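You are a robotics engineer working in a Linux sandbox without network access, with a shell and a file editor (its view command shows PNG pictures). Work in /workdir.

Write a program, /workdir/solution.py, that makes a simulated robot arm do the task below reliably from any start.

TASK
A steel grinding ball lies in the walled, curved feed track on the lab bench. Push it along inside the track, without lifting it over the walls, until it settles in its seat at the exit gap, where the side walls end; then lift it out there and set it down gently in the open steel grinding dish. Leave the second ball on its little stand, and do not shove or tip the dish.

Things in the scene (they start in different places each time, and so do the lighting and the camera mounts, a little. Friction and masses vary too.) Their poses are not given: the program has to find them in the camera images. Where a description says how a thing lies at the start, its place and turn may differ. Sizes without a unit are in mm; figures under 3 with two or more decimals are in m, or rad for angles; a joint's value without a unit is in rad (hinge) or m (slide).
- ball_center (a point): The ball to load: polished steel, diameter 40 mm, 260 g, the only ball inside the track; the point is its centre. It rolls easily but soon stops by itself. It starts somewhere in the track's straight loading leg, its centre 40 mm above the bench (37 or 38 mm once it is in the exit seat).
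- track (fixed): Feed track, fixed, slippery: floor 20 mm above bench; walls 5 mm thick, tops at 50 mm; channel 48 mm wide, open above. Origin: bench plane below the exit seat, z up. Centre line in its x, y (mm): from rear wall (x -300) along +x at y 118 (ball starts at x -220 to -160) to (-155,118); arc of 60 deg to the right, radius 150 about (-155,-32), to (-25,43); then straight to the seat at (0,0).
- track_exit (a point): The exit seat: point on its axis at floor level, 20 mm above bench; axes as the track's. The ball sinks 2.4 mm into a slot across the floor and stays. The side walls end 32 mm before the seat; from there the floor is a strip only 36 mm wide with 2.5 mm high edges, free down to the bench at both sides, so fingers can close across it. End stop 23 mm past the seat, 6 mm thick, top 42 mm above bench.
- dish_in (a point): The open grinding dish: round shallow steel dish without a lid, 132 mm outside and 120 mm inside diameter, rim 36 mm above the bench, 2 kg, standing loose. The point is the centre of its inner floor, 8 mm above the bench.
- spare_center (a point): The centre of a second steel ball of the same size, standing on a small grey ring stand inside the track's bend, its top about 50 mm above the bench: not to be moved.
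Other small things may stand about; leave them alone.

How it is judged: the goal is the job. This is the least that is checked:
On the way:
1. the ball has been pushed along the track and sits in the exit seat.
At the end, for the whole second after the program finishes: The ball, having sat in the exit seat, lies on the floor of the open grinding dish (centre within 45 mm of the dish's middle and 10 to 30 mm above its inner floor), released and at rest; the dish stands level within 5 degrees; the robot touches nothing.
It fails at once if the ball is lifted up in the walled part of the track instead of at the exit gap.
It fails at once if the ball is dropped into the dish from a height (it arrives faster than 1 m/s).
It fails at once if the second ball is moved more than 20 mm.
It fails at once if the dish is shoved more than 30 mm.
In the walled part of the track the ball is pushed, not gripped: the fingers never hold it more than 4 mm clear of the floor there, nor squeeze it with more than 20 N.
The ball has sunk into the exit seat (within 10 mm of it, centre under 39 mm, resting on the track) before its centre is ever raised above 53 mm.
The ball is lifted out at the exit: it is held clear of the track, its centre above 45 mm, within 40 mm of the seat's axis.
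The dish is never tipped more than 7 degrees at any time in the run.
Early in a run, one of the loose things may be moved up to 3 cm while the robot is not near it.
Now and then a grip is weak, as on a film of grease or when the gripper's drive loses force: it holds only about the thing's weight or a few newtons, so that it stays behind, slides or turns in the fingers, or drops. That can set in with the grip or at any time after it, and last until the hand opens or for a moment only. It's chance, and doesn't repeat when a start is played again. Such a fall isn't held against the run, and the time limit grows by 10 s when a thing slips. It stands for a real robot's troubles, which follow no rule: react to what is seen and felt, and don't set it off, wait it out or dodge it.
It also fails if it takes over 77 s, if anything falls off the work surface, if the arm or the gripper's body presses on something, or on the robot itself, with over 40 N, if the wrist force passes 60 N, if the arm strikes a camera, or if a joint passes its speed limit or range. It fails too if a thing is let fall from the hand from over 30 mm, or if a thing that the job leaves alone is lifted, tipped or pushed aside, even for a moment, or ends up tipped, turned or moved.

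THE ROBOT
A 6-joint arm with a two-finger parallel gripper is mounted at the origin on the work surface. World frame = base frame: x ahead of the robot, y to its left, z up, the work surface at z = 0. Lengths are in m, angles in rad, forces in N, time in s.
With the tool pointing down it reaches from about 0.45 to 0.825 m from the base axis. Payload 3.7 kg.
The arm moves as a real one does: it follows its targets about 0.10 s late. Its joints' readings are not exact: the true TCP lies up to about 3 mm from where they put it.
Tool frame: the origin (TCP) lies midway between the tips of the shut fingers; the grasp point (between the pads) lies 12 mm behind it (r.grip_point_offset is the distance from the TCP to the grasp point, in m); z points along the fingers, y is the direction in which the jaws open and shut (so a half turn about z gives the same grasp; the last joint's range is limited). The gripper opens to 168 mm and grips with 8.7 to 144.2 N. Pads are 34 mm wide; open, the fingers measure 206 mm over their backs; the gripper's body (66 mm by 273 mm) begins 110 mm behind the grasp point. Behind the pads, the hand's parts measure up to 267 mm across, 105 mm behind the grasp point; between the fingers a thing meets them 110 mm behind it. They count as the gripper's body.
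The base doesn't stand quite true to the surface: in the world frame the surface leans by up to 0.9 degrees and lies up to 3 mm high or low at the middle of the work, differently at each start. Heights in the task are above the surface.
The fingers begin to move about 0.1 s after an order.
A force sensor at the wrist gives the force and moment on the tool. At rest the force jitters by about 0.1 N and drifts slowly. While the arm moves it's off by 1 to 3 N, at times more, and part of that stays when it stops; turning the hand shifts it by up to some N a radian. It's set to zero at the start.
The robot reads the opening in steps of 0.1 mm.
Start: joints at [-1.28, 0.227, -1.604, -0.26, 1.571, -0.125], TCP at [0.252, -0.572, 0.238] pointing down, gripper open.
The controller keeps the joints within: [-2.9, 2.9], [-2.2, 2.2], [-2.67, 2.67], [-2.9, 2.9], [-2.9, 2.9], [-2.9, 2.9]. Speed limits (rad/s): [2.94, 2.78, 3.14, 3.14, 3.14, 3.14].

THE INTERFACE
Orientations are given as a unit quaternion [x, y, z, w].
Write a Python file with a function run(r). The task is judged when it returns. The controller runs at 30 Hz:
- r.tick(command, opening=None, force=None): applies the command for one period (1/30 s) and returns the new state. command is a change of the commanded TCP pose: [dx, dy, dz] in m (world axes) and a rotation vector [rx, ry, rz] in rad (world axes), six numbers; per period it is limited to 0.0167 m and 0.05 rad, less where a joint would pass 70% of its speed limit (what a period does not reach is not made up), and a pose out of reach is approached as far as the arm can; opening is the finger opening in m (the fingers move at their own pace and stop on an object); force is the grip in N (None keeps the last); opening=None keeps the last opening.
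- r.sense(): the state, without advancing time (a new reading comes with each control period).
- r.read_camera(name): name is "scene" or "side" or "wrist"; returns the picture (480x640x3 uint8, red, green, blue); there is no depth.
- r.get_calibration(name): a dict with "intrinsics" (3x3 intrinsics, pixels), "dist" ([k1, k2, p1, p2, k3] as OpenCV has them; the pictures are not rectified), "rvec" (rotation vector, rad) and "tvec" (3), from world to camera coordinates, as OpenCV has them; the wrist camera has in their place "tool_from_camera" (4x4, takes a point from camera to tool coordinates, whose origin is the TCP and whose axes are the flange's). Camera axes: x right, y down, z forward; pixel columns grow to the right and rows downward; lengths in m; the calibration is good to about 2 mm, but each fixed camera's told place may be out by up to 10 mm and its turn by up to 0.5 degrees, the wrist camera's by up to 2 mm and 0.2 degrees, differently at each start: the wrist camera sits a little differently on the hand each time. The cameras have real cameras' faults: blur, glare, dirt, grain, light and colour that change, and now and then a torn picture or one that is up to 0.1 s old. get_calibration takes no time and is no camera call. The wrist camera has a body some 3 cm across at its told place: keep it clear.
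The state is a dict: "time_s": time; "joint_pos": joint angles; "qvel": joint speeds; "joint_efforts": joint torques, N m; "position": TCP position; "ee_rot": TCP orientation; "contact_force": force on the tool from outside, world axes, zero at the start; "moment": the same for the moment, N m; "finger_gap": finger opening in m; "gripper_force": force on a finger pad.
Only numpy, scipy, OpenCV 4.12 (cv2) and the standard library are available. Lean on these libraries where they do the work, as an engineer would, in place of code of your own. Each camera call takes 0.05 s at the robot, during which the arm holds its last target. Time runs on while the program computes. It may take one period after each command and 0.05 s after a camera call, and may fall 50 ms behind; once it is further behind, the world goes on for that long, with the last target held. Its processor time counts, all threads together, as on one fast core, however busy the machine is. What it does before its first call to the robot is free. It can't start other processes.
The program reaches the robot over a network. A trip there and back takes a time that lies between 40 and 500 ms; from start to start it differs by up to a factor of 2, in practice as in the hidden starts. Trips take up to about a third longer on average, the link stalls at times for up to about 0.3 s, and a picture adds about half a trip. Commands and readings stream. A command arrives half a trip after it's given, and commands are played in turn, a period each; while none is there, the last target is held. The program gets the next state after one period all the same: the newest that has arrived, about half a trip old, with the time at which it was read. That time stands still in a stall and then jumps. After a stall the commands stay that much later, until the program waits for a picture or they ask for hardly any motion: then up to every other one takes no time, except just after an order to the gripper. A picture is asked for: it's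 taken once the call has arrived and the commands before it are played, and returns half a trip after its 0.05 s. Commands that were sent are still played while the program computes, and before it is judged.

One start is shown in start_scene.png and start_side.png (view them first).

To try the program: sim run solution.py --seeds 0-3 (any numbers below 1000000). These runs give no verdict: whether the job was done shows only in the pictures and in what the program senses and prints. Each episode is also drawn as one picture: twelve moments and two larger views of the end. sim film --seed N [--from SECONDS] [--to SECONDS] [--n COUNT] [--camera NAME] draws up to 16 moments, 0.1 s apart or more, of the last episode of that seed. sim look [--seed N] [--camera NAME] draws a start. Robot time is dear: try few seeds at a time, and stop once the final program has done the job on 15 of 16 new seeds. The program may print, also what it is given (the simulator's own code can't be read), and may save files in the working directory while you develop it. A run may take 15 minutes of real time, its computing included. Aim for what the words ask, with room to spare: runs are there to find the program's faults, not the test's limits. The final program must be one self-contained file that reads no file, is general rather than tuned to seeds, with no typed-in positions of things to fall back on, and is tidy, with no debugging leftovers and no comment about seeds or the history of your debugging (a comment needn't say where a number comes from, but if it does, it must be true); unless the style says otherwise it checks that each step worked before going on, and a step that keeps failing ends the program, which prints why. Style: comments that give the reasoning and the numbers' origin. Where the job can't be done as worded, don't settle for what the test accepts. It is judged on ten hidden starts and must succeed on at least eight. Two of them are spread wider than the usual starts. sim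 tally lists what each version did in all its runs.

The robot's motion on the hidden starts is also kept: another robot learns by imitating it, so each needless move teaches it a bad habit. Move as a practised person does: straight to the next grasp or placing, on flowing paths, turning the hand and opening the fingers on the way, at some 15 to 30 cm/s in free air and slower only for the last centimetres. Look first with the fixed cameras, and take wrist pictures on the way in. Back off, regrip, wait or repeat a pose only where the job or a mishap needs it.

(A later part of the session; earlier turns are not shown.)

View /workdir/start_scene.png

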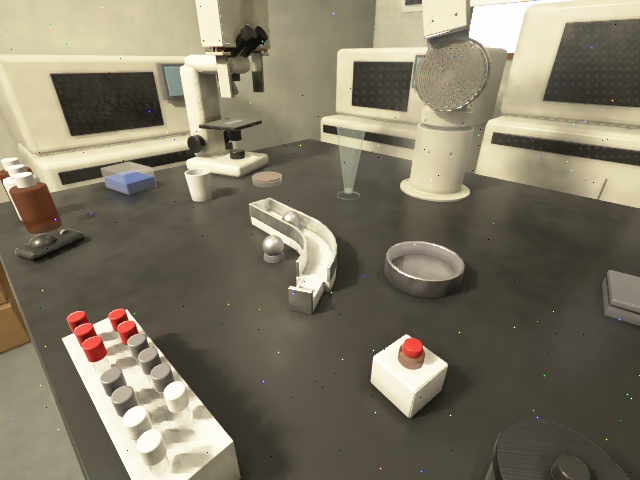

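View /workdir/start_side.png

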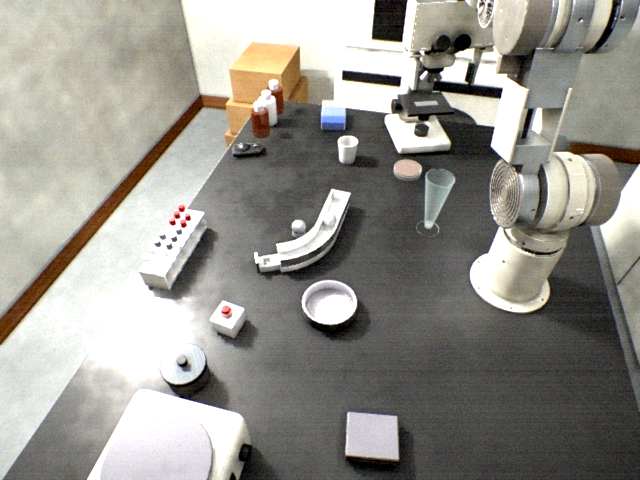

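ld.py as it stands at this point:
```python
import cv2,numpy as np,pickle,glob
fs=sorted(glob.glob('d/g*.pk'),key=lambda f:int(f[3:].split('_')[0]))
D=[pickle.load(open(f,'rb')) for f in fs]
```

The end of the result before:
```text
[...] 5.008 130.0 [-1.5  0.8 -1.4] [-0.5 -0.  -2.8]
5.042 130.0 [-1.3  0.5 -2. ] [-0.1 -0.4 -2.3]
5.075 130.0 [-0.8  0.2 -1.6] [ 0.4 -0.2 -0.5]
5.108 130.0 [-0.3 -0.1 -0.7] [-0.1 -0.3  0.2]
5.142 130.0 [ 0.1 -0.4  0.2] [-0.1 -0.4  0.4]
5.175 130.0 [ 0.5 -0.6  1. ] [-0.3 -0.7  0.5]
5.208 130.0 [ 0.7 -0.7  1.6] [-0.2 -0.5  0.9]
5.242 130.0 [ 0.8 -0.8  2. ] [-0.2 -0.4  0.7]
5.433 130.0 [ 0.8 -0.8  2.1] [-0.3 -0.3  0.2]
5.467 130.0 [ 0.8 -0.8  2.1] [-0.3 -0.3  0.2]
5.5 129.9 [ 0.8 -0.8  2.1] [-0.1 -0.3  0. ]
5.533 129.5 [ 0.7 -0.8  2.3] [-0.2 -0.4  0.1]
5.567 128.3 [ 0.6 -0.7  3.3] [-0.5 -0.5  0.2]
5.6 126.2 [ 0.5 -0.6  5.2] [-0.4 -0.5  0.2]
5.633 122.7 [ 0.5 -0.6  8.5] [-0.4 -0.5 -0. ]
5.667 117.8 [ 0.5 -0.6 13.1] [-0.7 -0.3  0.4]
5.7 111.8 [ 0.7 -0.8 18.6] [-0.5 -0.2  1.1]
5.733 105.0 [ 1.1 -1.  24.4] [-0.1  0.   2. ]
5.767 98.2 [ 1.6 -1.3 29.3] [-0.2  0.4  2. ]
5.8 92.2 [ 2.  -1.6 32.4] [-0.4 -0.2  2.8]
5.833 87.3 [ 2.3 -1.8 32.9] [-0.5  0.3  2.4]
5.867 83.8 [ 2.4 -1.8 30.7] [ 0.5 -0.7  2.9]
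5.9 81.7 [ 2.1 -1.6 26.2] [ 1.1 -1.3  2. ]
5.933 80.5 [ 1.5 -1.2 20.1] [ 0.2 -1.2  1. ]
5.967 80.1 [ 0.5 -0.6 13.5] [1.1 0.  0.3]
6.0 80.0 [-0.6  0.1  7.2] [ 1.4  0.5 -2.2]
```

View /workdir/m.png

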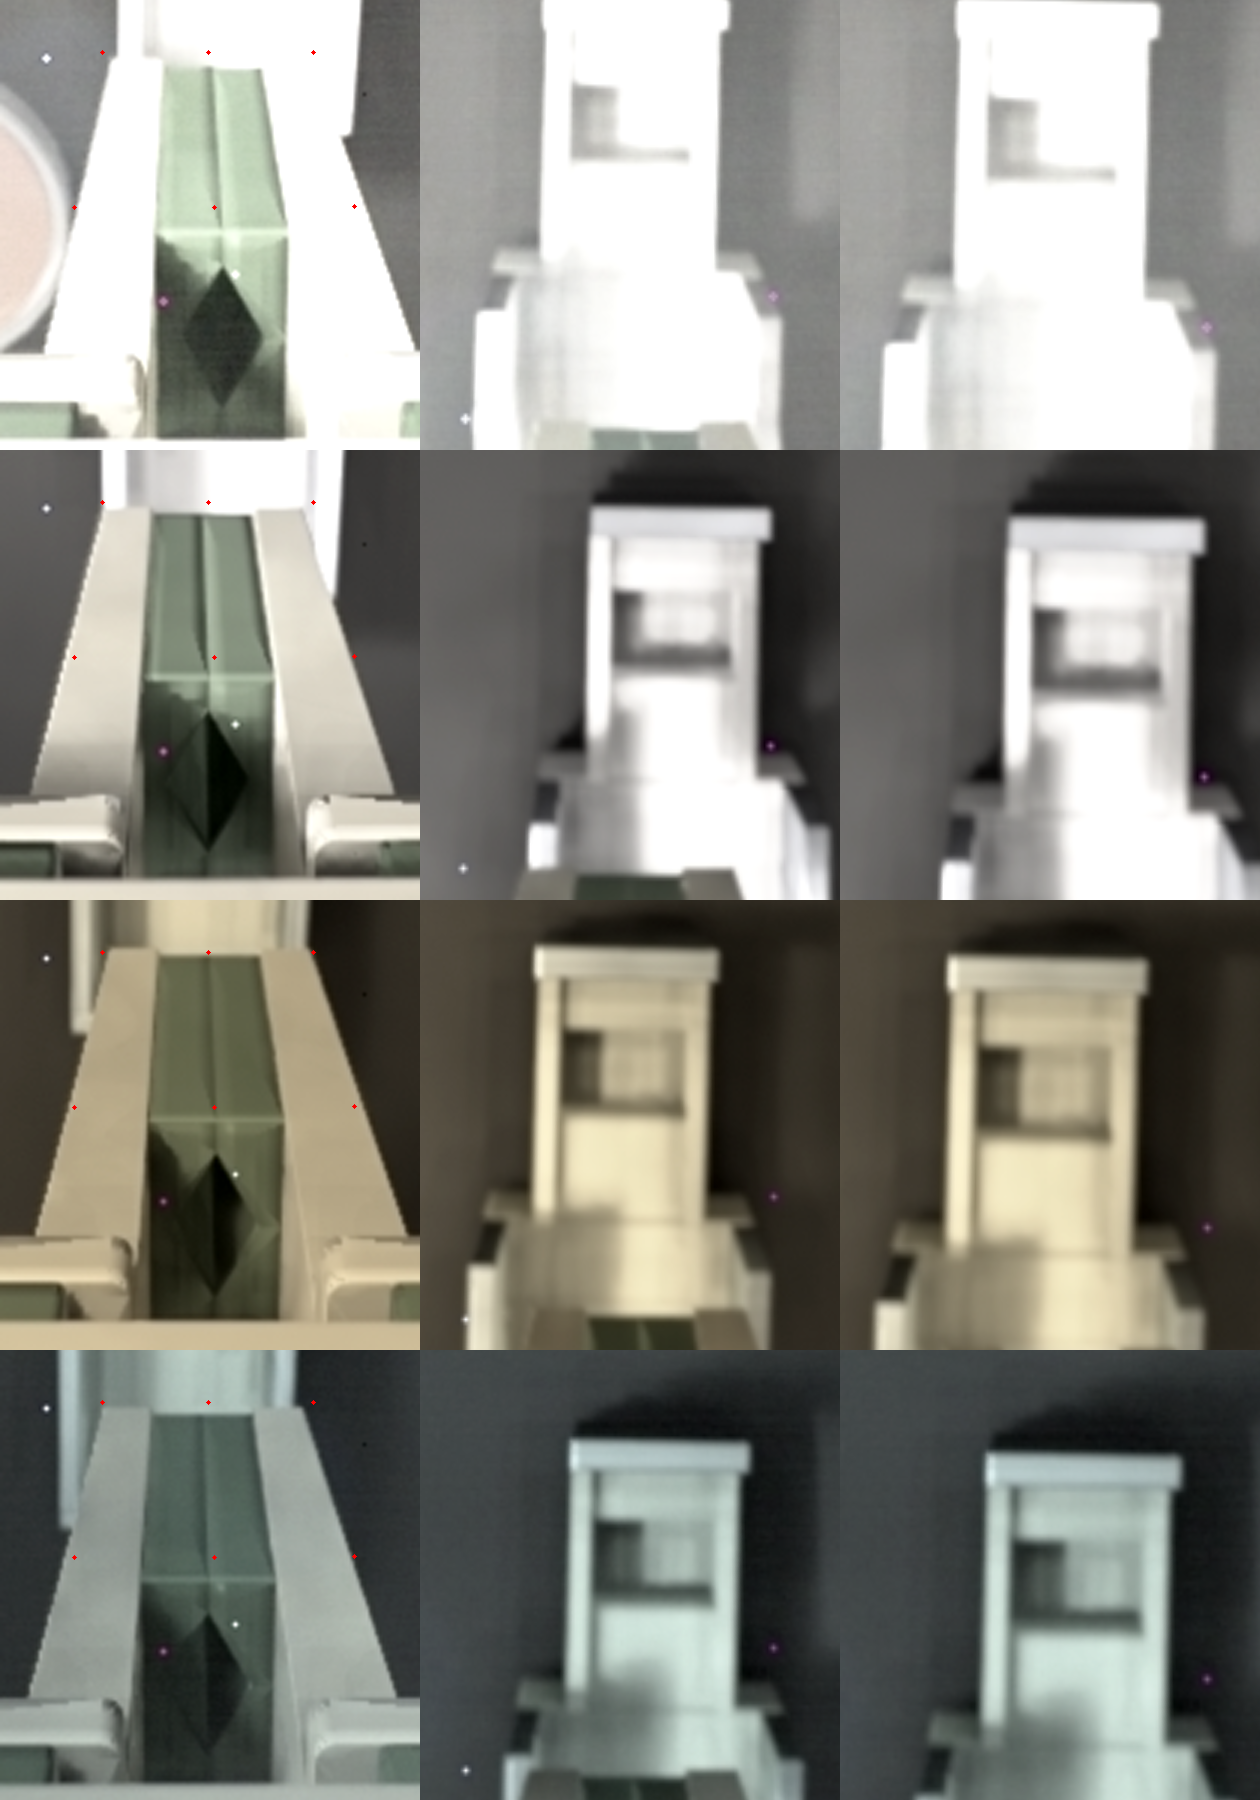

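```bash
cd /workdir; cat > solution.py <<'E'
"""Push the steel ball along the feed track into its seat, then set it down in the dish.

The two fixed cameras place the track and the dish to a centimetre or two; one wrist picture
before each close move brings that to a few millimetres. The ball is pushed with the shut
fingers, jaws across the channel and wrist camera ahead, so that at the exit the hand is
already turned for the grasp. Lengths are in m; a pose is [x, y, z, yaw] in the world frame.
"""
import cv2
import numpy as np
from scipy.ndimage import convolve1d
from scipy.optimize import least_squares
from scipy.spatial.transform import Rotation

cv2.setNumThreads(1)

# Sizes from the task description. A place on the track is given by s, the length of centre
# line from the rear wall.
BALL_R = 0.020
FLOOR_Z, WALL_Z, STOP_Z = 0.020, 0.050, 0.042
SEATED_Z = FLOOR_Z + BALL_R - 0.0024
WALL_OUT, WALL_THICK, STRIP_HALF = 0.029, 0.005, 0.018
LEG, ARC_R, ARC_ANGLE, ARC_CENTRE = 0.145, 0.150, np.pi / 3, (-0.155, -0.032)
SEAT_S = LEG + ARC_R * ARC_ANGLE + 0.050
WALL_END_S, STOP_BACK_S = SEAT_S - 0.032, SEAT_S + 0.029
DISH_R, DISH_INNER_R, RIM_Z, DISH_FLOOR_Z = 0.066, 0.060, 0.036, 0.008
PAD_HALF, FINGER_THICK = 0.017, 0.019
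PERIOD = 1 / 30

# Fingertip heights above the bench.
LOOK_Z = 0.20    # the wrist camera takes in the rear wall, the ball and the start of the bend
PUSH_Z = 0.033   # 13 mm over the floor and 7 mm under the ball's equator, where it is pushed
CLEAR_Z = 0.068  # the tips clear the ball's top, and a held ball clears the walls, by 8 mm or so

TOUCH_GAP = 0.020 + BALL_R   # finger opening on the ball
GRASP_OPENING = 0.062        # 11 mm beside the ball on either side
RELEASE_OPENING = 0.050      # the fingers' corners stay 13 mm from the dish's wall
GRIP_FORCE = 18.0            # seven times the ball's weight

FAST, CARRY, NEAR, PUSH, SLOW, CREEP = 0.28, 0.20, 0.12, 0.10, 0.04, 0.012   # m/s
TURN_RATE = 1.35   # rad/s, under the controller's 0.05 rad a period
BUMP_FORCE = 14.0  # N, well over the sensor's error in motion and well under the 40 N limit
TRIES = 3


class Failure(Exception):
    """A step did not work and cannot be put right."""


# ---------------------------------------------------------------------------- geometry

def heading(s):
    """Direction of the centre line in the track's frame."""
    return -np.clip((s - LEG) / ARC_R, 0, ARC_ANGLE)


def on_track(s, left, z):
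    """Points in the track's frame, `left` of the centre line and z above the bench."""
    s, left, z = np.broadcast_arrays(s, left, z)
    turned = -heading(s)
    straight = s - LEG - turned * ARC_R
    radius = ARC_R + left
    return np.stack([ARC_CENTRE[0] + radius * np.sin(turned) + straight * np.cos(turned),
                     ARC_CENTRE[1] + radius * np.cos(turned) - straight * np.sin(turned), z], -1)


def to_world(pose, points):
    return points @ Rotation.from_euler("z", pose[3]).as_matrix().T + pose[:3]


def to_local(pose, points):
    return (points - pose[:3]) @ Rotation.from_euler("z", pose[3]).as_matrix()


def track_pose(track, s, z):
    """Hand pose over the centre line, facing the exit."""
    return np.r_[to_world(track, on_track(s, 0, z)), track[3] + heading(s)]


def track_coordinates(track, point):
    """s of the nearest point of the centre line, and the level distance from it."""
    s = np.arange(0, STOP_BACK_S, 0.0005)
    distance = np.linalg.norm((on_track(s, 0, 0) - to_local(track, point))[:, :2], axis=1)
    return s[distance.argmin()], distance.min()


def at_height(pose, z):
    return np.r_[pose[:2], z, pose[3]]


def wrap(angle):
    return (angle + np.pi) % (2 * np.pi) - np.pi


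def unit(vectors):
    return vectors / (np.linalg.norm(vectors, axis=-1, keepdims=True) + 1e-9)


def circle(count):
    angle = np.arange(count) * 2 * np.pi / count
    return np.c_[np.cos(angle), np.sin(angle), np.zeros(count)]


def track_outline(first, last, half_width, z, step):
    """Edge points down both sides of the track, and their inward normals."""
    s = np.tile(np.arange(first, last, step), 2)
    points = on_track(s, np.repeat([-half_width, half_width], len(s) // 2), z)
    return points, unit(on_track(s, 0, z) - points)


def track_end(s, inward, half_width, z, step):
    """Edge points across the track; inward is +1 if the track lies towards greater s."""
    left = np.arange(-half_width, half_width + 1e-6, step)
    points = on_track(s, left, z)
    return points, unit(on_track(s + inward * 0.001, left, z) - points)


def joined(*outlines):
    return tuple(np.vstack(part) for part in zip(*outlines))


# An outline is (points, inward normals) along top edges that are brighter inside than outside:
# beyond them lies either the dark bench or a shaded outer face.
WALLS = joined(track_outline(0, WALL_END_S, WALL_OUT, WALL_Z, 0.007),
               track_end(-WALL_THICK, 1, 0.024, WALL_Z, 0.004))
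EXIT = joined(track_outline(SEAT_S - 0.024, SEAT_S + 0.020, STRIP_HALF, FLOOR_Z + 0.0025, 0.002),
              track_outline(STOP_BACK_S - 0.005, STOP_BACK_S, STRIP_HALF, STOP_Z, 0.001),
              track_end(STOP_BACK_S, -1, 0.015, STOP_Z, 0.002))
RIM = (DISH_R * circle(72) + [0, 0, RIM_Z], -circle(72))


# ---------------------------------------------------------------------------- vision

class View:
    """One picture, with its camera's model. `hidden` lists point sets that block the view."""

    def __init__(self, picture, calibration, camera_from_world, hidden=()):
        self.matrix = np.asarray(calibration["intrinsics"])
        self.dist = np.asarray(calibration["dist"])
        self.rotation, self.shift = camera_from_world[:3, :3], camera_from_world[:3, 3]
        self.eye = -self.rotation.T @ self.shift
        # The median takes out hot pixels; the logarithm makes contrast independent of the light.
        gray = cv2.medianBlur(cv2.cvtColor(picture, cv2.COLOR_RGB2GRAY), 3).astype(np.float32)
        self.gray = cv2.GaussianBlur(gray, (0, 0), 0.8)
        self.log = np.log(self.gray + 20)
        self.free = np.ones_like(gray)
        for points in hidden:
            hull = cv2.convexHull(self.project(points).astype(np.int32))
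            cv2.fillConvexPoly(self.free, hull, 0)
        self.free = cv2.erode(self.free, np.ones((7, 7)), borderValue=0)

    def project(self, points):
        """Pixels of world points. Written out because cv2.projectPoints also builds a Jacobian,
        which takes too long on whole grids."""
        camera = points @ self.rotation.T + self.shift
        depth = np.maximum(camera[..., 2], 1e-3)
        x, y = camera[..., 0] / depth, camera[..., 1] / depth
        k1, k2, p1, p2, k3 = self.dist
        r2 = np.minimum(x * x + y * y, 1.5)  # the polynomial folds back far outside the picture
        radial = 1 + r2 * (k1 + r2 * (k2 + r2 * k3))
        bent = np.stack([x * radial + 2 * p1 * x * y + p2 * (r2 + 2 * x * x),
                         y * radial + 2 * p2 * x * y + p1 * (r2 + 2 * y * y)], -1)
        return bent * self.matrix.diagonal()[:2] + self.matrix[:2, 2]


def sample(image, pixels):
    """Interpolated values at a two-dimensional array of pixels; zero outside the picture."""
    return cv2.remap(image, pixels.astype(np.float32), None, cv2.INTER_LINEAR)


def edge_directions(log_image):
    """Gradient whose length saturates at one, so that faint and glaring edges count alike."""
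    gradient = np.dstack([cv2.Sobel(log_image, cv2.CV_32F, 1, 0, scale=1 / 8),
                          cv2.Sobel(log_image, cv2.CV_32F, 0, 1, scale=1 / 8)])
    return gradient / (cv2.magnitude(gradient[..., 0], gradient[..., 1])[..., None] + 0.04)


def search_outline(views, outline, near, half_size, yaws, cell, slack=0.0):
    """Try a level outline at every cell and yaw around the pose `near`; returns (pose, score).

    Each picture is redrawn as seen from straight above at the outline's height, where the
    outline has its true shape. The cameras may disagree about the place by `slack` each.
    """
    points, normals = outline
    middle = points.mean(0)
    pad = int(np.linalg.norm(points - middle, axis=1).max() / cell) + 2
    half = int(half_size / cell)
    size = 2 * half + 1
    steps = np.arange(-half - pad, half + pad + 1) * cell
    grid = np.dstack([*np.meshgrid(steps, steps), np.zeros((len(steps),) * 2)])
    grid += to_world(near, middle)
    directions = circle(16)[:, :2].astype(np.float32)
    evidence = []
    for view in views:
        pixels = view.project(grid)
        edges = edge_directions(sample(view.log, pixels))
        edges *= cv2.erode(sample(view.free, pixels), np.ones((3, 3)))[..., None]
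        along = np.tensordot(directions, edges, (1, 2))
        evidence.append(along * along * along / ((edges * edges).sum(2) + 1e-6))

    reach = int(slack / cell)
    disc = cv2.getStructuringElement(cv2.MORPH_ELLIPSE, (2 * reach + 1,) * 2)
    best_score, best_pose = -np.inf, None
    for yaw in near[3] + np.asarray(yaws):
        turn = np.array([0, 0, 0, yaw])
        offsets = np.round(to_world(turn, points - middle)[:, :2] / cell).astype(int) + pad
        facing = (to_world(turn, normals)[:, :2] @ directions.T).argmax(1)
        votes = np.zeros((len(views), size, size), np.float32)
        for vote, planes in zip(votes, evidence):
            for (i, j), k in zip(offsets, facing):
                vote += planes[k, j:j + size, i:i + size]
        _, score, _, (i, j) = cv2.minMaxLoc(sum(cv2.dilate(vote, disc) for vote in votes))
        if score > best_score:
            j, i = max(j - reach, 0), max(i - reach, 0)
            window = votes[:, j:j + 2 * reach + 1, i:i + 2 * reach + 1]
            peaks = [cv2.minMaxLoc(vote)[3] for vote in window]
            centre = np.mean([grid[pad + j + dj, pad + i + di] for di, dj in peaks], 0)
            best_score, best_pose = score, np.r_[centre - to_world(turn, middle), yaw]
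    return best_pose, best_score / (len(points) * len(views))


def fit_outline(view, outline, start, sigma):
    """Fit an outline to the picture's edges to a fraction of a pixel.

    sigma says how far each part of the pose `start` is trusted. Returns the pose and the
    share of the visible outline that lies on an edge.
    """
    points, normals = outline
    state = np.r_[start, 0.0]  # the last entry: how many pixels bright things bleed outwards
    prior, sigma = state.copy(), np.r_[sigma, 0.4]
    for reach in (7, 3):
        pixels = view.project(to_world(state, points))
        along = view.project(to_world(state, points + 1e-3 * np.cross(normals, [0, 0, 1]))) - pixels
        inward = unit(along[:, ::-1] * [1, -1])
        towards = view.project(to_world(state, points + 1e-3 * normals)) - pixels
        inward *= np.sign((inward * towards).sum(1))[:, None]
        steps = np.arange(-reach, reach + 0.1, 0.25)
        probes = pixels[:, None] + steps[:, None] * inward[:, None]
        rise = sample(view.gray, probes + inward[:, None]) - sample(view.gray, probes - inward[:, None])
        visible = sample(view.free, probes).min(1) > 0.99
        found = visible & (rise.max(1) > 6)
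        if found.sum() < 12:
            return start, 0.0
        edge = probes[np.arange(len(points)), rise.argmax(1)][found]

        def misses(x):
            offset = view.project(to_world(x, points[found])) - edge
            return (offset * inward[found]).sum(1) - x[4]

        def residuals(x):
            # arctan caps the pull of stray edges. Neighbouring points share their errors,
            # so each counts as if it were good to 1.5 pixels only.
            return np.r_[np.arctan(misses(x)) / 1.5, (x - prior) / sigma]

        state = least_squares(residuals, state, x_scale=sigma, method="lm", max_nfev=60).x
    return state[:4], np.count_nonzero(abs(misses(state)) < 1.2) / visible.sum()


def ball_scores(view, centres):
    """How much of a ball's silhouette shows around each of these centres, from 0 to 1."""
    edges = edge_directions(2 * view.log)
    ray = unit(centres - view.eye)
    first = unit(np.cross(ray, view.rotation[0]))
    ring = circle(32)
    spokes = ring[:, :1] * first[:, None] + ring[:, 1:2] * np.cross(ray, first)[:, None]
    pixels = view.project(centres[:, None] + BALL_R * spokes)
    outward = unit(pixels - view.project(centres)[:, None])
    gradient = sample(edges, pixels)
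    length = np.linalg.norm(gradient, axis=2) + 1e-6
    # Polished steel is lighter than its ground here and darker there: either sign counts.
    match = length * ((gradient * outward).sum(2) / length) ** 8
    free = sample(view.free, pixels)
    return (match * free).sum(1) / np.maximum(free.sum(1), 0.6 * len(ring))


def best_ball(view, centres):
    scores = ball_scores(view, centres)
    return centres[scores.argmax()], scores.max()


def disc_of_points(centre, radius, step):
    steps = np.arange(-radius, radius + step / 2, step)
    x, y = (a.ravel() for a in np.meshgrid(steps, steps))
    return (centre + np.c_[x, y, np.zeros_like(x)])[np.hypot(x, y) <= radius]


def ball_in_track(view, track, first, last):
    """The ball's centre and score, looking in the channel from s = first to last."""
    s, left = (a.ravel() for a in np.meshgrid(np.arange(first, last, 0.001),
                                              np.linspace(-0.005, 0.005, 11)))
    z = np.where(abs(s - SEAT_S) < 0.005, SEATED_Z, FLOOR_Z + BALL_R)
    return best_ball(view, to_world(track, on_track(s, left, z)))
E
cat > t3.py <<'E'
import pickle,time,itertools
from solution import *
D=[pickle.load(open(f'd/w{k}.pk','rb')) for k in range(4)]
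def box(x,y,z): return np.array(list(itertools.product(x,y,z)))
def wrist(d,im,s):
    T=np.eye(4);T[:3,:3]=Rotation.from_quat(s['ee_rot']).as_matrix();T[:3,3]=s['position']
    g=s['finger_gap']/2
    H=[box((-.019,.019),(k*(g-.002),k*(g+.021)),(.001,-.11)) for k in(-1,1)]+[box((-.035,.035),(-.137,.137),(-.105,-.15))]
    return View(im,d['c_wrist'],np.linalg.inv(T@d['c_wrist']['tool_from_camera']),[h@T[:3,:3].T+T[:3,3] for h in H])
rows=[]
def draw(v,im,P,b=None):
    im=im[...,::-1].copy();im[v.free<.5]//=2
    for u in v.project(P): cv2.circle(im,tuple((u*16).astype(int)),12,(0,0,255),-1,cv2.LINE_AA,4)
    if b is not None: cv2.circle(im,tuple((v.project(b)*16).astype(int)),int(16*432*.02/np.linalg.norm(b-v.eye)),(0,255,0),1,cv2.LINE_AA,4)
    return im[:400,160:520]
for d in D:
    t0=np.r_[d['o'],0,d['yaw']];row=[]
    for j in range(4):
        t=time.time();v=wrist(d,*d['shots'][j])
        if j<3:
          p,sc=search_outline([v],WALLS,t0,.03,np.radians(np.arange(-6,6.1,1.5)),.002)
          t1=time.time();q,sh=fit_outline(v,WALLS,p,[.02,.02,.004,.1]);t2=time.time()
          b,bs=ball_in_track(v,q,.02,.2)
          if j==0:q0=q
          row.append(draw(v,d['shots'][j][0],to_world(q,WALLS[0]),b))
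          print(j,'%.2f %.2f'%(sc,sh),'seat',(q[:3]*1e3).round(1),'%.2f'%np.degrees(q[3]),'entry',(track_pose(q,.06,.033)[:3]*1e3).round(1),'ball',np.round(track_coordinates(q,b),4),'%.2f'%bs,'t %.3f %.3f %.3f'%(t1-t,t2-t1,time.time()-t2))
        else:
          q,sh=fit_outline(v,EXIT,q0,[.005,.005,.002,.01]);print(j,'     %.2f'%sh,'seat',(q[:3]*1e3).round(1),'%.2f'%np.degrees(q[3]),'noball %.2f'%ball_in_track(v,q,SEAT_S-.04,SEAT_S+.004)[1])
          row.append(draw(v,d['shots'][j][0],to_world(q,EXIT[0])))
    v=wrist(d,*d['shots'][5]);p,sc=search_outline([v],RIM,np.r_[d['dish'],0,0],.06,[0],.002);q,sh=fit_outline(v,RIM,p,[.02,.02,.004,1e-4]);print('dish %.2f %.2f'%(sc,sh),(q*1e3).round(1),d['dish'],'noball %.2f'%best_ball(v,disc_of_points(q[:3]+[0,0,.028],.041,.001))[1])
    row.append(draw(v,d['shots'][5][0],to_world(q,RIM[0])));rows.append(np.hstack(row))
cv2.imwrite('m.png',np.vstack(rows))
E
OMP_NUM_THREADS=1 python3 t3.py
```

View /workdir/m.png

```text
0 0.48 1.00 seat [605.3 -81.9   4.8] 66.81 entry [ 402.4 -256.1   37.8] ball [0.129 0.   ] 0.45 t 0.022 0.009 0.024
1 0.42 1.00 seat [605.  -81.9   4.6] 66.85 entry [ 402.2 -256.2   37.6] ball [0.129 0.   ] 0.54 t 0.014 0.009 0.024
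2 0.37 1.00 seat [605.7 -81.6   4.1] 66.66 entry [ 402.2 -255.2   37.1] ball [0.128 0.   ] 0.55 t 0.014 0.010 0.024
3      0.99 seat [605.5 -80.2   6.2] 66.67 noball 0.18
dish 0.48 0.93 [442.2 210.9   1.3  -0. ] [0.432 0.208] noball 0.29
0 0.54 1.00 seat [624.1  85.6   2.6] 71.45 entry [ 435.9 -104.4   35.6] ball [0.112 0.001] 0.40 t 0.010 0.009 0.024
1 0.43 1.00 seat [623.7  85.5   2.9] 71.45 entry [ 435.5 -104.5   35.9] ball [0.111 0.   ] 0.49 t 0.011 0.010 0.024
2 0.38 1.00 seat [623.2  85.6   2.2] 71.59 entry [ 435.4 -104.8   35.2] ball [0.112 0.   ] 0.52 t 0.012 0.010 0.024
3      0.99 seat [625.   88.1   3. ] 71.19 noball 0.37
dish 0.49 0.88 [508.4 407.4  -3.7   0. ] [0.508 0.414] noball 0.32
0 0.53 1.00 seat [647.4  28.6   1.3] 78.76 entry [ 484.9 -183.8   34.3] ball [0.094 0.   ] 0.47 t 0.013 0.007 0.027
1 0.42 1.00 seat [647.3  29.    1.2] 78.65 entry [ 484.4 -183.1   34.2] ball [0.093 0.   ] 0.49 t 0.013 0.008 0.021
2 0.37 1.00 seat [646.4  29.2   0.7] 78.79 entry [ 484.  -183.3   33.7] ball [0.093 0.   ] 0.57 t 0.010 0.008 0.022
3      1.00 seat [647.5  29.    2.4] 78.67 noball 0.37
dish 0.51 0.95 [368.8 249.2  -0.5   0. ] [0.368 0.244] noball 0.34
0 0.54 1.00 seat [6.557e+02 4.030e+01 4.000e-01] 98.84 entry [ 576.  -215.    33.4] ball [0.099 0.   ] 0.49 t 0.011 0.008 0.020
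1 0.45 1.00 seat [655.1  40.4  -0. ] 98.88 entry [ 575.6 -214.9   33. ] ball [0.099 0.   ] 0.52 t 0.009 0.009 0.022
2 0.40 1.00 seat [654.9  41.   -1. ] 98.84 entry [ 575.2 -214.3   32. ] ball [0.099 0.   ] 0.57 t 0.009 0.008 0.019
3      0.99 seat [655.6  43.3   0.7] 98.74 noball 0.39
dish 0.48 0.97 [469.  352.9  -4.    0. ] [0.474 0.352] noball 0.30
```

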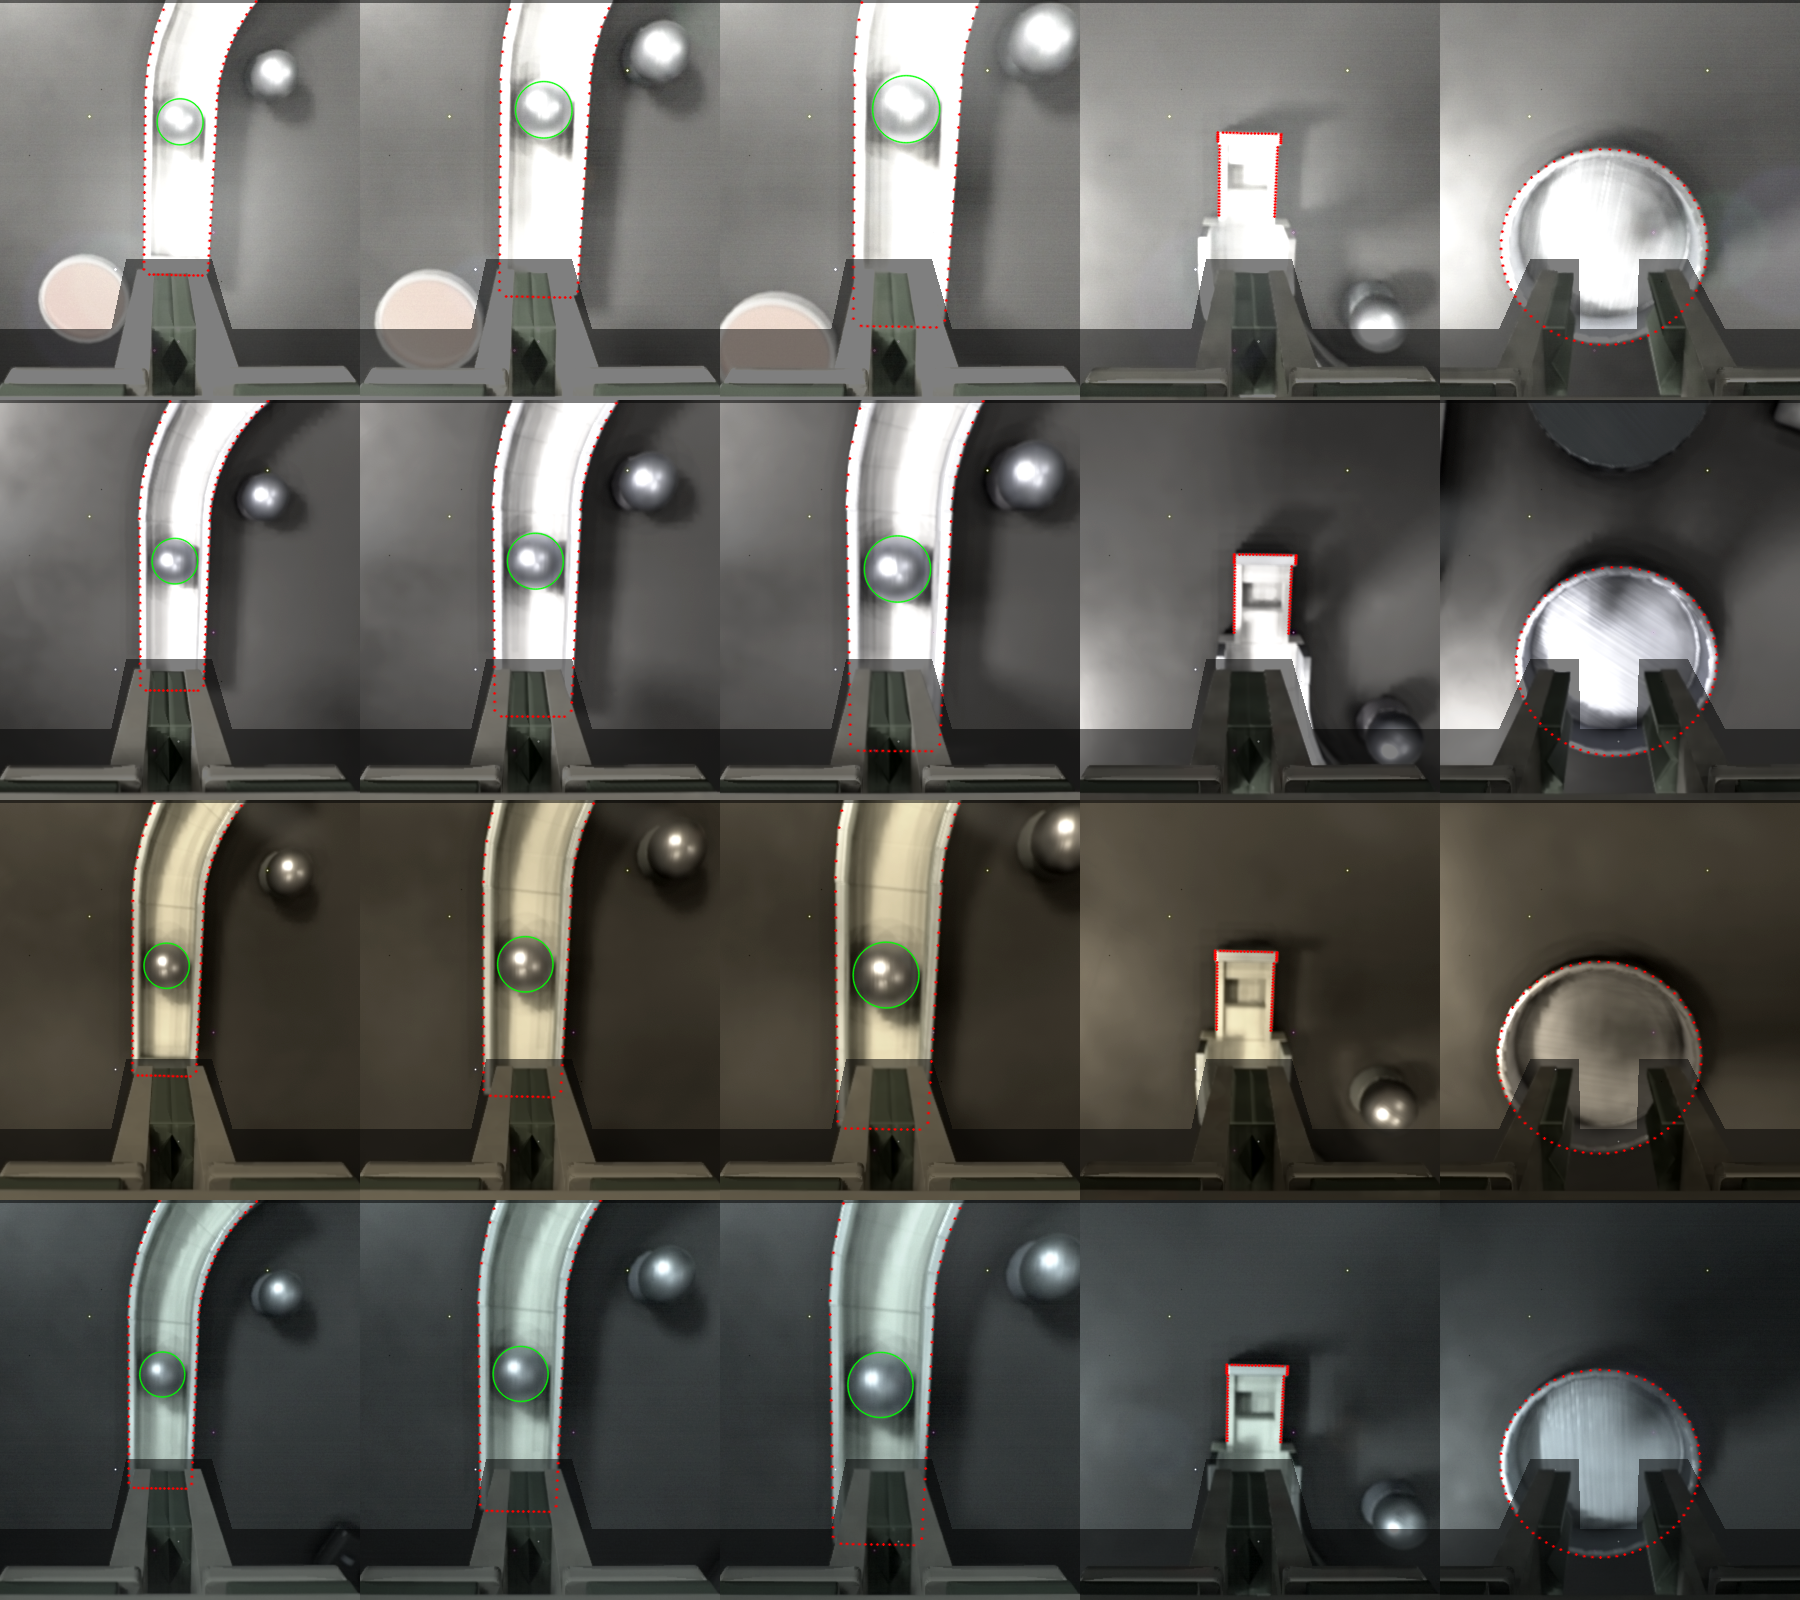

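```bash
cd /workdir; python3 - <<'E'
s=open('solution.py').read()
s=s.replace("import cv2\nimport numpy","import itertools\n\nimport cv2\nimport numpy")
s=s.replace("""TOUCH_GAP = 0.020 + BALL_R   # finger opening on the ball
""","""GRASP_DEPTH = 0.011          # the tips' depth under the ball's centre; they stay over the strip
""")
s=s.replace("""    free = sample(view.free, pixels)
    return (match * free).sum(1) / np.maximum(free.sum(1), 0.6 * len(ring))
""","""    free = sample(view.free, pixels)
    # A straight edge matches in one direction only, so the ring is split into four directions
    # (opposite sides together) and their geometric mean is taken.
    match, free = ((a.reshape(-1, 2, 4, 4).sum((1, 3))) for a in (match * free, free))
    return np.prod(match / np.maximum(free, 4), axis=1) ** 0.25
""").replace("ring = circle(32)\n","ring = np.roll(circle(32), 2, axis=0)\n")
s+='''

def box_corners(x, y, z):
    return np.array(list(itertools.product(x, y, z)))


# ---------------------------------------------------------------------------- the arm

def hand_rotation(pose):
    """Fingers down, tool x (the camera's side) along the yaw.

    Pointing straight down the arm reaches no nearer than about 0.45 m to its base, so nearer
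    than that the hand leans its wrist, some 0.4 m above the tips, outwards.
    """
    lean = np.clip((0.44 - np.hypot(*pose[:2])) / 0.4, 0, 0.15)
    return (Rotation.from_rotvec(lean * unit(np.array([-pose[1], pose[0], 0])))
            * Rotation.from_euler("ZX", [pose[3], np.pi]))


class Arm:
    """Streams smooth paths to the robot and takes its pictures."""

    def __init__(self, robot):
        self.robot = robot
        self.state = robot.sense()
        self.rotation = Rotation.from_quat(self.state["ee_rot"])
        ahead = self.rotation.apply([1, 0, 0])
        self.pose = np.r_[self.state["position"], np.arctan2(ahead[1], ahead[0])]  # as commanded

    def step(self, pose, opening=None):
        rotation = hand_rotation(pose)
        command = np.r_[pose[:3] - self.pose[:3], (rotation * self.rotation.inv()).as_rotvec()]
        self.state = self.robot.tick(command, opening=opening, force=GRIP_FORCE)
        self.pose, self.rotation = pose, rotation

    def follow(self, legs, stop=None):
        """Move through legs of (pose, speed) or (pose, speed, opening) without pausing.

        An opening is ordered as its leg begins. Returns False, with the arm halted, if the
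        wrist feels a bump or stop() becomes true on the way.
        """
        corners = np.array([self.pose] + [leg[0] for leg in legs])
        change = np.diff(corners, axis=0)
        times = np.r_[0, np.cumsum(np.maximum(
            np.linalg.norm(change[:, :3], axis=1) / [leg[1] for leg in legs],
            abs(change[:, 3]) / TURN_RATE) + 1e-6)]
        # Averaging over 0.4 s rounds the corners and eases each start and stop.
        window = np.hanning(13)
        clock = np.arange(-5, np.ceil(times[-1] / PERIOD) + 6) * PERIOD
        path = np.column_stack([np.interp(clock, times, column) for column in corners.T])
        path = convolve1d(path, window / window.sum(), axis=0, mode="nearest")
        orders = [(time, leg[2]) for time, leg in zip(times, legs) if len(leg) > 2]
        resting_force = self.state["contact_force"]
        for time, pose in zip(clock, path):
            self.step(pose, orders.pop(0)[1] if orders and time >= orders[0][0] else None)
            if np.linalg.norm(self.state["contact_force"] - resting_force) > BUMP_FORCE:
                print("bump at", self.state["position"].round(3))
                self.relax()
                return False
            if stop and stop():
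                return False
        return True

    def relax(self):
        """Bring the target back to where the hand is, so that it stops pressing."""
        start, there = self.pose, np.r_[self.state["position"], self.pose[3]]
        for pose in np.linspace(start, there, int(np.linalg.norm(there - start) / 0.008) + 2)[1:]:
            self.step(pose)

    def hold(self, until, seconds, opening=None):
        """Keep the pose until a fresh state satisfies until(state, previous state)."""
        for _ in range(round(seconds / PERIOD)):
            previous = self.state
            self.step(self.pose, opening)
            opening = None
            if self.state["time_s"] > previous["time_s"] and until(self.state, previous):
                return True
        return False

    def settle(self):
        """Wait out the arm's lag: within 3 mm of the target and slower than 2 cm/s."""
        self.hold(lambda now, before: (
            np.linalg.norm(now["position"] - self.pose[:3]) < 0.003
            and np.linalg.norm(now["position"] - before["position"]) < 0.02 * PERIOD), 0.8)

    def holds_ball(self):
        return abs(self.state["finger_gap"] - 2 * BALL_R) < 0.005

    def fixed_views(self):
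        views = []
        for name in ("side", "scene"):
            calibration = self.robot.get_calibration(name)
            camera_from_world = np.eye(4)
            camera_from_world[:3, :3] = Rotation.from_rotvec(calibration["rvec"]).as_matrix()
            camera_from_world[:3, 3] = calibration["tvec"]
            views.append(View(self.robot.read_camera(name), calibration, camera_from_world))
        return views

    def wrist_view(self):
        """A wrist picture with the hand masked out. The arm settles first, because a picture
        may be 0.1 s old and must still match the pose read with it."""
        self.settle()
        calibration = self.robot.get_calibration("wrist")
        picture = self.robot.read_camera("wrist")
        self.state = self.robot.sense()
        tool = np.eye(4)
        tool[:3, :3] = Rotation.from_quat(self.state["ee_rot"]).as_matrix()
        tool[:3, 3] = self.state["position"]
        # In the tool frame: the two fingers, then the slides they hang from with the body.
        across = self.state["finger_gap"] / 2 + np.array([0, FINGER_THICK])
        parts = [box_corners((-PAD_HALF, PAD_HALF), side * across, (0, -0.11)) for side in (-1, 1)]
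        parts.append(box_corners((-0.033, 0.033), (-0.137, 0.137), (-0.117, -0.17)))
        return View(picture, calibration, np.linalg.inv(tool @ calibration["tool_from_camera"]),
                    [part @ tool[:3, :3].T + tool[:3, 3] for part in parts])


# ---------------------------------------------------------------------------- the job

class Job:
    """Keeps the best estimates of the track's and the dish's pose and of the ball's centre."""

    def __init__(self, robot):
        self.arm = Arm(robot)
        self.track = self.dish = self.ball = None

    def run(self):
        self.survey()
        self.approach_track()
        self.push_to_seat()
        for _ in range(TRIES + 1):
            if self.grasp() and self.carry() and self.set_down():
                return
            self.find_lost_ball()
            if self.ball_in_dish():
                return
            if self.ball_on_track() and not self.ball_seated():
                self.push_to_seat()
        raise Failure("the ball keeps slipping from the fingers")

    def survey(self):
        """Find the track and the dish anywhere on the bench ahead, with the fixed cameras."""
        ahead = np.array([0.5, 0, 0, 0])  # middle of the area searched, which covers the reach
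        for _ in range(TRIES):
            views = self.arm.fixed_views()
            # 10 mm and 0.5 degrees of calibration error make about 16 mm on the bench.
            self.track, track_score = search_outline(
                views, WALLS, ahead, 0.40, np.radians(np.arange(0, 360, 4)), 0.004, slack=0.016)
            self.dish, dish_score = search_outline(views, RIM, ahead, 0.60, [0], 0.004, slack=0.016)
            if min(track_score, dish_score) > 0.5:
                # Of the equal yaws take the one that the last joint reaches.
                bearing = np.arctan2(self.track[1], self.track[0])
                self.track[3] = bearing + wrap(self.track[3] - bearing)
                return
        raise Failure("the fixed cameras do not show both the track and the dish")

    def approach_track(self):
        """Leave the start and arrive over the rear of the track with the fingers shut.

        The open fingers start astride the microscope's head. By triangulation its eyepieces
        reach 95 mm behind the fingers and 50 mm above the underside of the gripper's body,
        so the hand rises and backs out before it turns, shuts or comes down.
        """
        start = self.arm.pose
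        goal = track_pose(self.track, 0.02, LOOK_Z)
        out = np.r_[to_world(start, np.array([-0.15, 0, 0.08])), start[3]]
        away = out + (goal - out) * [0.35, 0.35, 0, 0.2]
        if not self.arm.follow([(start + [0, 0, 0.055, 0], FAST), (out, FAST),
                                (away, FAST, 0.0), (goal, FAST)]):
            raise Failure("the hand met something on its way to the track")

    def look_into_track(self):
        """Refine the track's pose from above and find the ball in its channel."""
        for _ in range(TRIES):
            view = self.arm.wrist_view()
            rough, _ = search_outline([view], WALLS, self.track, 0.04,
                                      np.radians(np.arange(-7.5, 7.6, 1.5)), 0.002)
            track, share = fit_outline(view, WALLS, rough, [0.02, 0.02, 0.004, 0.1])
            ball, score = ball_in_track(view, track, BALL_R, SEAT_S + 0.003)
            if share > GOOD_SHARE and score > BALL_SCORE:
                self.track, self.ball = track, ball
                return
        raise Failure("the wrist camera does not show the track with the ball in it")

    def look_at_exit(self):
        """Refine the seat's place and look for the ball near it; True if it is there."""
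        for _ in range(TRIES):
            view = self.arm.wrist_view()
            track, share = fit_outline(view, EXIT, self.track, [0.005, 0.005, 0.001, 0.005])
            ball, score = ball_in_track(view, track, SEAT_S - 0.04, SEAT_S + 0.004)
            if share > 0.5 and score > BALL_SCORE:
                self.track, self.ball = track, ball
                return True
        return False

    def ball_on_track(self):
        return track_coordinates(self.track, self.ball)[1] < 0.010

    def ball_seated(self):
        # The ball cannot rest on the slot's edges, which lie 9.5 mm from the seat.
        return self.ball_on_track() and abs(track_coordinates(self.track, self.ball)[0] - SEAT_S) < 0.005

    def ball_in_dish(self):
        return np.linalg.norm((self.ball - self.dish[:3])[:2]) < DISH_INNER_R - BALL_R + 0.005

    def push_to_seat(self):
        """Lower the shut fingers behind the ball and sweep them along the centre line."""
        arm, behind = self.arm, BALL_R + PAD_HALF
        for _ in range(TRIES):
            if self.ball is not None:
                above = track_pose(self.track, track_coordinates(self.track, self.ball)[0] - 0.08, LOOK_Z)
                arm.follow([(at_height(arm.pose, max(arm.pose[2], CLEAR_Z + 0.02)), NEAR),
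                            (above, FAST, 0.0)])
            self.look_into_track()
            touch = track_coordinates(self.track, self.ball)[0] - behind
            # Enter 14 mm behind the ball, or as far back as the rear wall allows.
            entry = max(touch - 0.014, PAD_HALF + 0.006)
            # Stop 2 mm short: the ball drops into the seat by itself and is never jammed.
            end = SEAT_S - behind - 0.002
            legs = [(track_pose(self.track, entry, CLEAR_Z + 0.012), FAST),
                    (track_pose(self.track, entry, PUSH_Z), 0.08)]
            # Slow where the ball is met, so as not to knock it, and again into the seat.
            legs += [(track_pose(self.track, s, PUSH_Z), PUSH if touch + 0.005 < s < end - 0.02 else SLOW)
                     for s in np.linspace(entry, end, int(abs(end - entry) / 0.005) + 2)[1:]]
            arm.follow(legs)
            if self.look_at_exit() and self.ball_seated():
                return
            print("the ball is not in the seat yet")
        raise Failure("the ball does not reach the seat")

    def grasp(self):
        """Arch over to the ball, opening on the way, and close on it; True if it is held."""
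        arm = self.arm
        if self.ball_on_track():
            # 2 mm back from the ball's centre keeps the pads further from the end stop.
            grasp = track_pose(self.track, SEAT_S - 0.002, SEATED_Z - GRASP_DEPTH)
        else:
            grasp = np.r_[self.ball - [0, 0, GRASP_DEPTH], self.free_yaw()]
        top = self.track[2] + CLEAR_Z
        if arm.pose[2] < top - 0.01:
            # Still down in the channel: the fingers may only open above the walls.
            legs = [(at_height(arm.pose, top - 0.014), NEAR), (at_height(arm.pose, top), NEAR, GRASP_OPENING),
                    (at_height(grasp, top), 0.08)]
        else:
            legs = [(at_height(grasp, top), CARRY, GRASP_OPENING)]
        if not arm.follow(legs + [(grasp + [0, 0, 0.012, 0], NEAR), (grasp, 0.06)]):
            return False
        arm.hold(lambda now, before: (now["finger_gap"] < 2 * BALL_R + 0.005
                                      and abs(now["finger_gap"] - before["finger_gap"]) < 0.0002
                                      and now["gripper_force"] > GRIP_FORCE / 2), 1.2, opening=0.0)
        return arm.holds_ball()

    def carry(self):
        """Lift the ball straight out and take it low over the dish; False if it is lost."""
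        arm, top = self.arm, self.track[2] + CLEAR_Z
        over_dish = np.r_[self.dish[:2], top, arm.pose[3]]
        return arm.follow([(at_height(arm.pose, top), NEAR), (over_dish, CARRY)],
                          stop=lambda: not arm.holds_ball())

    def look_at_dish(self):
        """Refine the dish's pose. The search is wide, for it may have been moved by 3 cm."""
        for _ in range(TRIES):
            view = self.arm.wrist_view()
            rough, _ = search_outline([view], RIM, self.dish, 0.07, [0], 0.002)
            dish, share = fit_outline(view, RIM, rough, [0.02, 0.02, 0.004, 1e-4])
            if share > 0.5:
                self.dish = dish
                return view
        raise Failure("the wrist camera does not show the dish")

    def set_down(self):
        """Lower the ball until the dish carries it, let go and rise; True if it lies there."""
        arm = self.arm
        self.look_at_dish()
        rest = np.r_[self.dish[:3] + [0, 0, DISH_FLOOR_Z + BALL_R - GRASP_DEPTH], arm.pose[3]]
        carrying = arm.state["contact_force"][2]

        def landed():
            return (arm.state["position"][2] < rest[2] + 0.012
                    and arm.state["contact_force"][2] - carrying > 4.0)

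        arm.follow([(rest + [0, 0, 0.036, 0], NEAR), (rest + [0, 0, 0.014, 0], 0.08),
                    (rest + [0, 0, 0.004, 0], SLOW), (rest - [0, 0, 0.010, 0], CREEP)],
                   stop=lambda: landed() or not arm.holds_ball())
        if not arm.holds_ball():
            return False
        arm.relax()
        arm.hold(lambda now, _: now["finger_gap"] > 2 * BALL_R + 0.004, 1.0, opening=RELEASE_OPENING)
        arm.follow([(at_height(arm.pose, self.dish[2] + 0.09), CARRY)])
        return self.see_ball_in_dish()

    def see_ball_in_dish(self):
        floor = self.dish[:3] + [0, 0, DISH_FLOOR_Z + BALL_R]
        for _ in range(TRIES):
            ball, score = best_ball(self.arm.wrist_view(), disc_of_points(floor, DISH_INNER_R - BALL_R, 0.001))
            if score > BALL_SCORE:
                self.ball = ball
                print("the ball lies in the dish, %.0f mm from its middle" % (1e3 * np.linalg.norm(ball - floor)))
                return True
        return False

    def find_lost_ball(self):
        raise Failure("lost")


def run(r):
    try:
        Job(r).run()
    except Failure as reason:
        print("giving up:", reason)
'''
s=s.replace("TRIES = 3\n","TRIES = 3\nGOOD_SHARE = 0.75\nBALL_SCORE = 0.25\n")
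open('solution.py','w').write(s)
E
cat > tail.py <<'E'

import pickle as _pk, os as _os
class _Rec:
    def __init__(s,r): s.r=r;s.log=[];s.shots=[];s.job=None
    def sense(s): return s.r.sense()
    def get_calibration(s,n): return s.r.get_calibration(n)
    def tick(s,c,opening=None,force=None):
        if globals().get('HOOK'): opening,force=HOOK(s,opening,force)
        st=s.r.tick(c,opening=opening,force=force);s.log.append((s.job.arm.pose+np.r_[c[:3],c[5]],opening,st,s.phase));return st
    def read_camera(s,n):
        im=s.r.read_camera(n);s.shots.append((n,im,s.r.sense(),s.phase));return im
def _spy(name,fmt):
    f=globals()[name]
    def g(*a,**k):
        o=f(*a,**k);print('   ',name,fmt(o));return o
    globals()[name]=g
_p=lambda o:'%s %.2f'%(np.round(o[0]*1e3,1).tolist(),o[1])
for _n in('search_outline','fit_outline','best_ball'): _spy(_n,_p)
def run(r):
    rec=_Rec(r);rec.phase='';job=Job(rec);rec.job=job
    for n in ('approach_track','push_to_seat','grasp','carry','set_down','find_lost_ball'):
        def w(f=getattr(job,n),n=n):
            rec.phase=n;print('%.1f'%job.arm.state['time_s'],n);return f()
        setattr(job,n,w)
    try: job.run()
    except Failure as e: print('giving up:',e)
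    finally:
        cal={n:r.get_calibration(n) for n in('scene','side','wrist')}
        nm='/workdir/d/r%06d.pk'%int(abs(cal['scene']['tvec'][0])*1e6);print(nm)
        _pk.dump(dict(log=rec.log,shots=rec.shots,cal=cal,track=job.track,dish=job.dish),open(nm,'wb'))
E
cat > t4.py <<'E'
from ld import *
from solution import *
class F:
    def __init__(s,d):s.d=d
    def sense(s):return s.d['s']
    def get_calibration(s,n):return s.d['c_'+n]
    def read_camera(s,n):return s.d[n][0]
import time
for d in D:
    t=time.time();V=Arm(F(d)).fixed_views();a=np.array([.5,0,0,0])
    p,s=search_outline(V,WALLS,a,.4,np.radians(np.arange(0,360,4)),.004,.016);q,u=search_outline(V,RIM,a,.6,[0],.004,.016)
    print(p.round(3),'%.2f'%s,q[:2].round(3),'%.2f'%u,'%.2f'%(time.time()-t))
E
OMP_NUM_THREADS=1 python3 t4.py; OMP_NUM_THREADS=1 python3 t3.py | grep -o "ball.*"
```

```text
[ 0.589 -0.081  0.     1.187] 0.81 [0.432 0.206] 0.84 0.28
[0.668 0.052 0.    1.676] 0.80 [0.474 0.352] 0.84 0.24
[0.647 0.137 0.    1.187] 0.84 [0.506 0.438] 0.78 0.27
[0.548 0.077 0.    1.536] 0.73 [0.546 0.264] 0.83 0.26
[0.692 0.02  0.    1.326] 0.81 [0.504 0.348] 0.84 0.24
[0.691 0.125 0.    1.187] 0.80 [0.488 0.296] 0.70 0.26
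[0.648 0.012 0.    1.396] 0.78 [0.512 0.318] 0.78 0.25
[0.606 0.11  0.    1.606] 0.83 [0.526 0.264] 0.85 0.24
[ 0.695 -0.014  0.     1.257] 0.80 [0.486 0.244] 0.83 0.26
[0.64  0.094 0.    1.606] 0.73 [0.5   0.246] 0.86 0.24
[0.637 0.144 0.    1.257] 0.60 [0.464 0.29 ] 0.81 0.25
[0.629 0.095 0.    1.187] 0.75 [0.388 0.386] 0.84 0.26
[0.619 0.094 0.    1.257] 0.85 [0.506 0.414] 0.82 0.24
[0.618 0.094 0.    1.326] 0.84 [0.39  0.294] 0.87 0.25
[0.601 0.037 0.    1.187] 0.73 [0.362 0.334] 0.85 0.24
[ 0.618 -0.058  0.     1.676] 0.74 [0.52 0.25] 0.76 0.23
[0.626 0.086 0.    1.396] 0.72 [0.434 0.208] 0.65 0.25
[0.644 0.028 0.    1.396] 0.82 [0.366 0.244] 0.82 0.24
[0.625 0.049 0.    1.187] 0.74 [0.556 0.36 ] 0.78 0.25
[0.713 0.081 0.    1.187] 0.80 [0.472 0.222] 0.71 0.25
ball [0.129 0.   ] 0.40 t 0.016 0.008 0.022
ball [0.129 0.   ] 0.52 t 0.012 0.009 0.023
ball [0.128 0.   ] 0.54 t 0.012 0.010 0.022
ball 0.14
ball 0.23
ball [0.112 0.001] 0.39 t 0.010 0.009 0.023
ball [0.111 0.   ] 0.49 t 0.012 0.009 0.023
ball [0.112 0.   ] 0.49 t 0.011 0.009 0.022
ball 0.35
ball 0.27
ball [0.094 0.   ] 0.46 t 0.011 0.007 0.022
ball [0.093 0.   ] 0.47 t 0.011 0.008 0.023
ball [0.093 0.   ] 0.57 t 0.009 0.008 0.022
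ball 0.34
ball 0.29
ball [0.099 0.   ] 0.48 t 0.012 0.008 0.020
ball [0.099 0.   ] 0.48 t 0.009 0.009 0.021
ball [0.099 0.   ] 0.56 t 0.009 0.008 0.022
ball 0.37
ball 0.26
```

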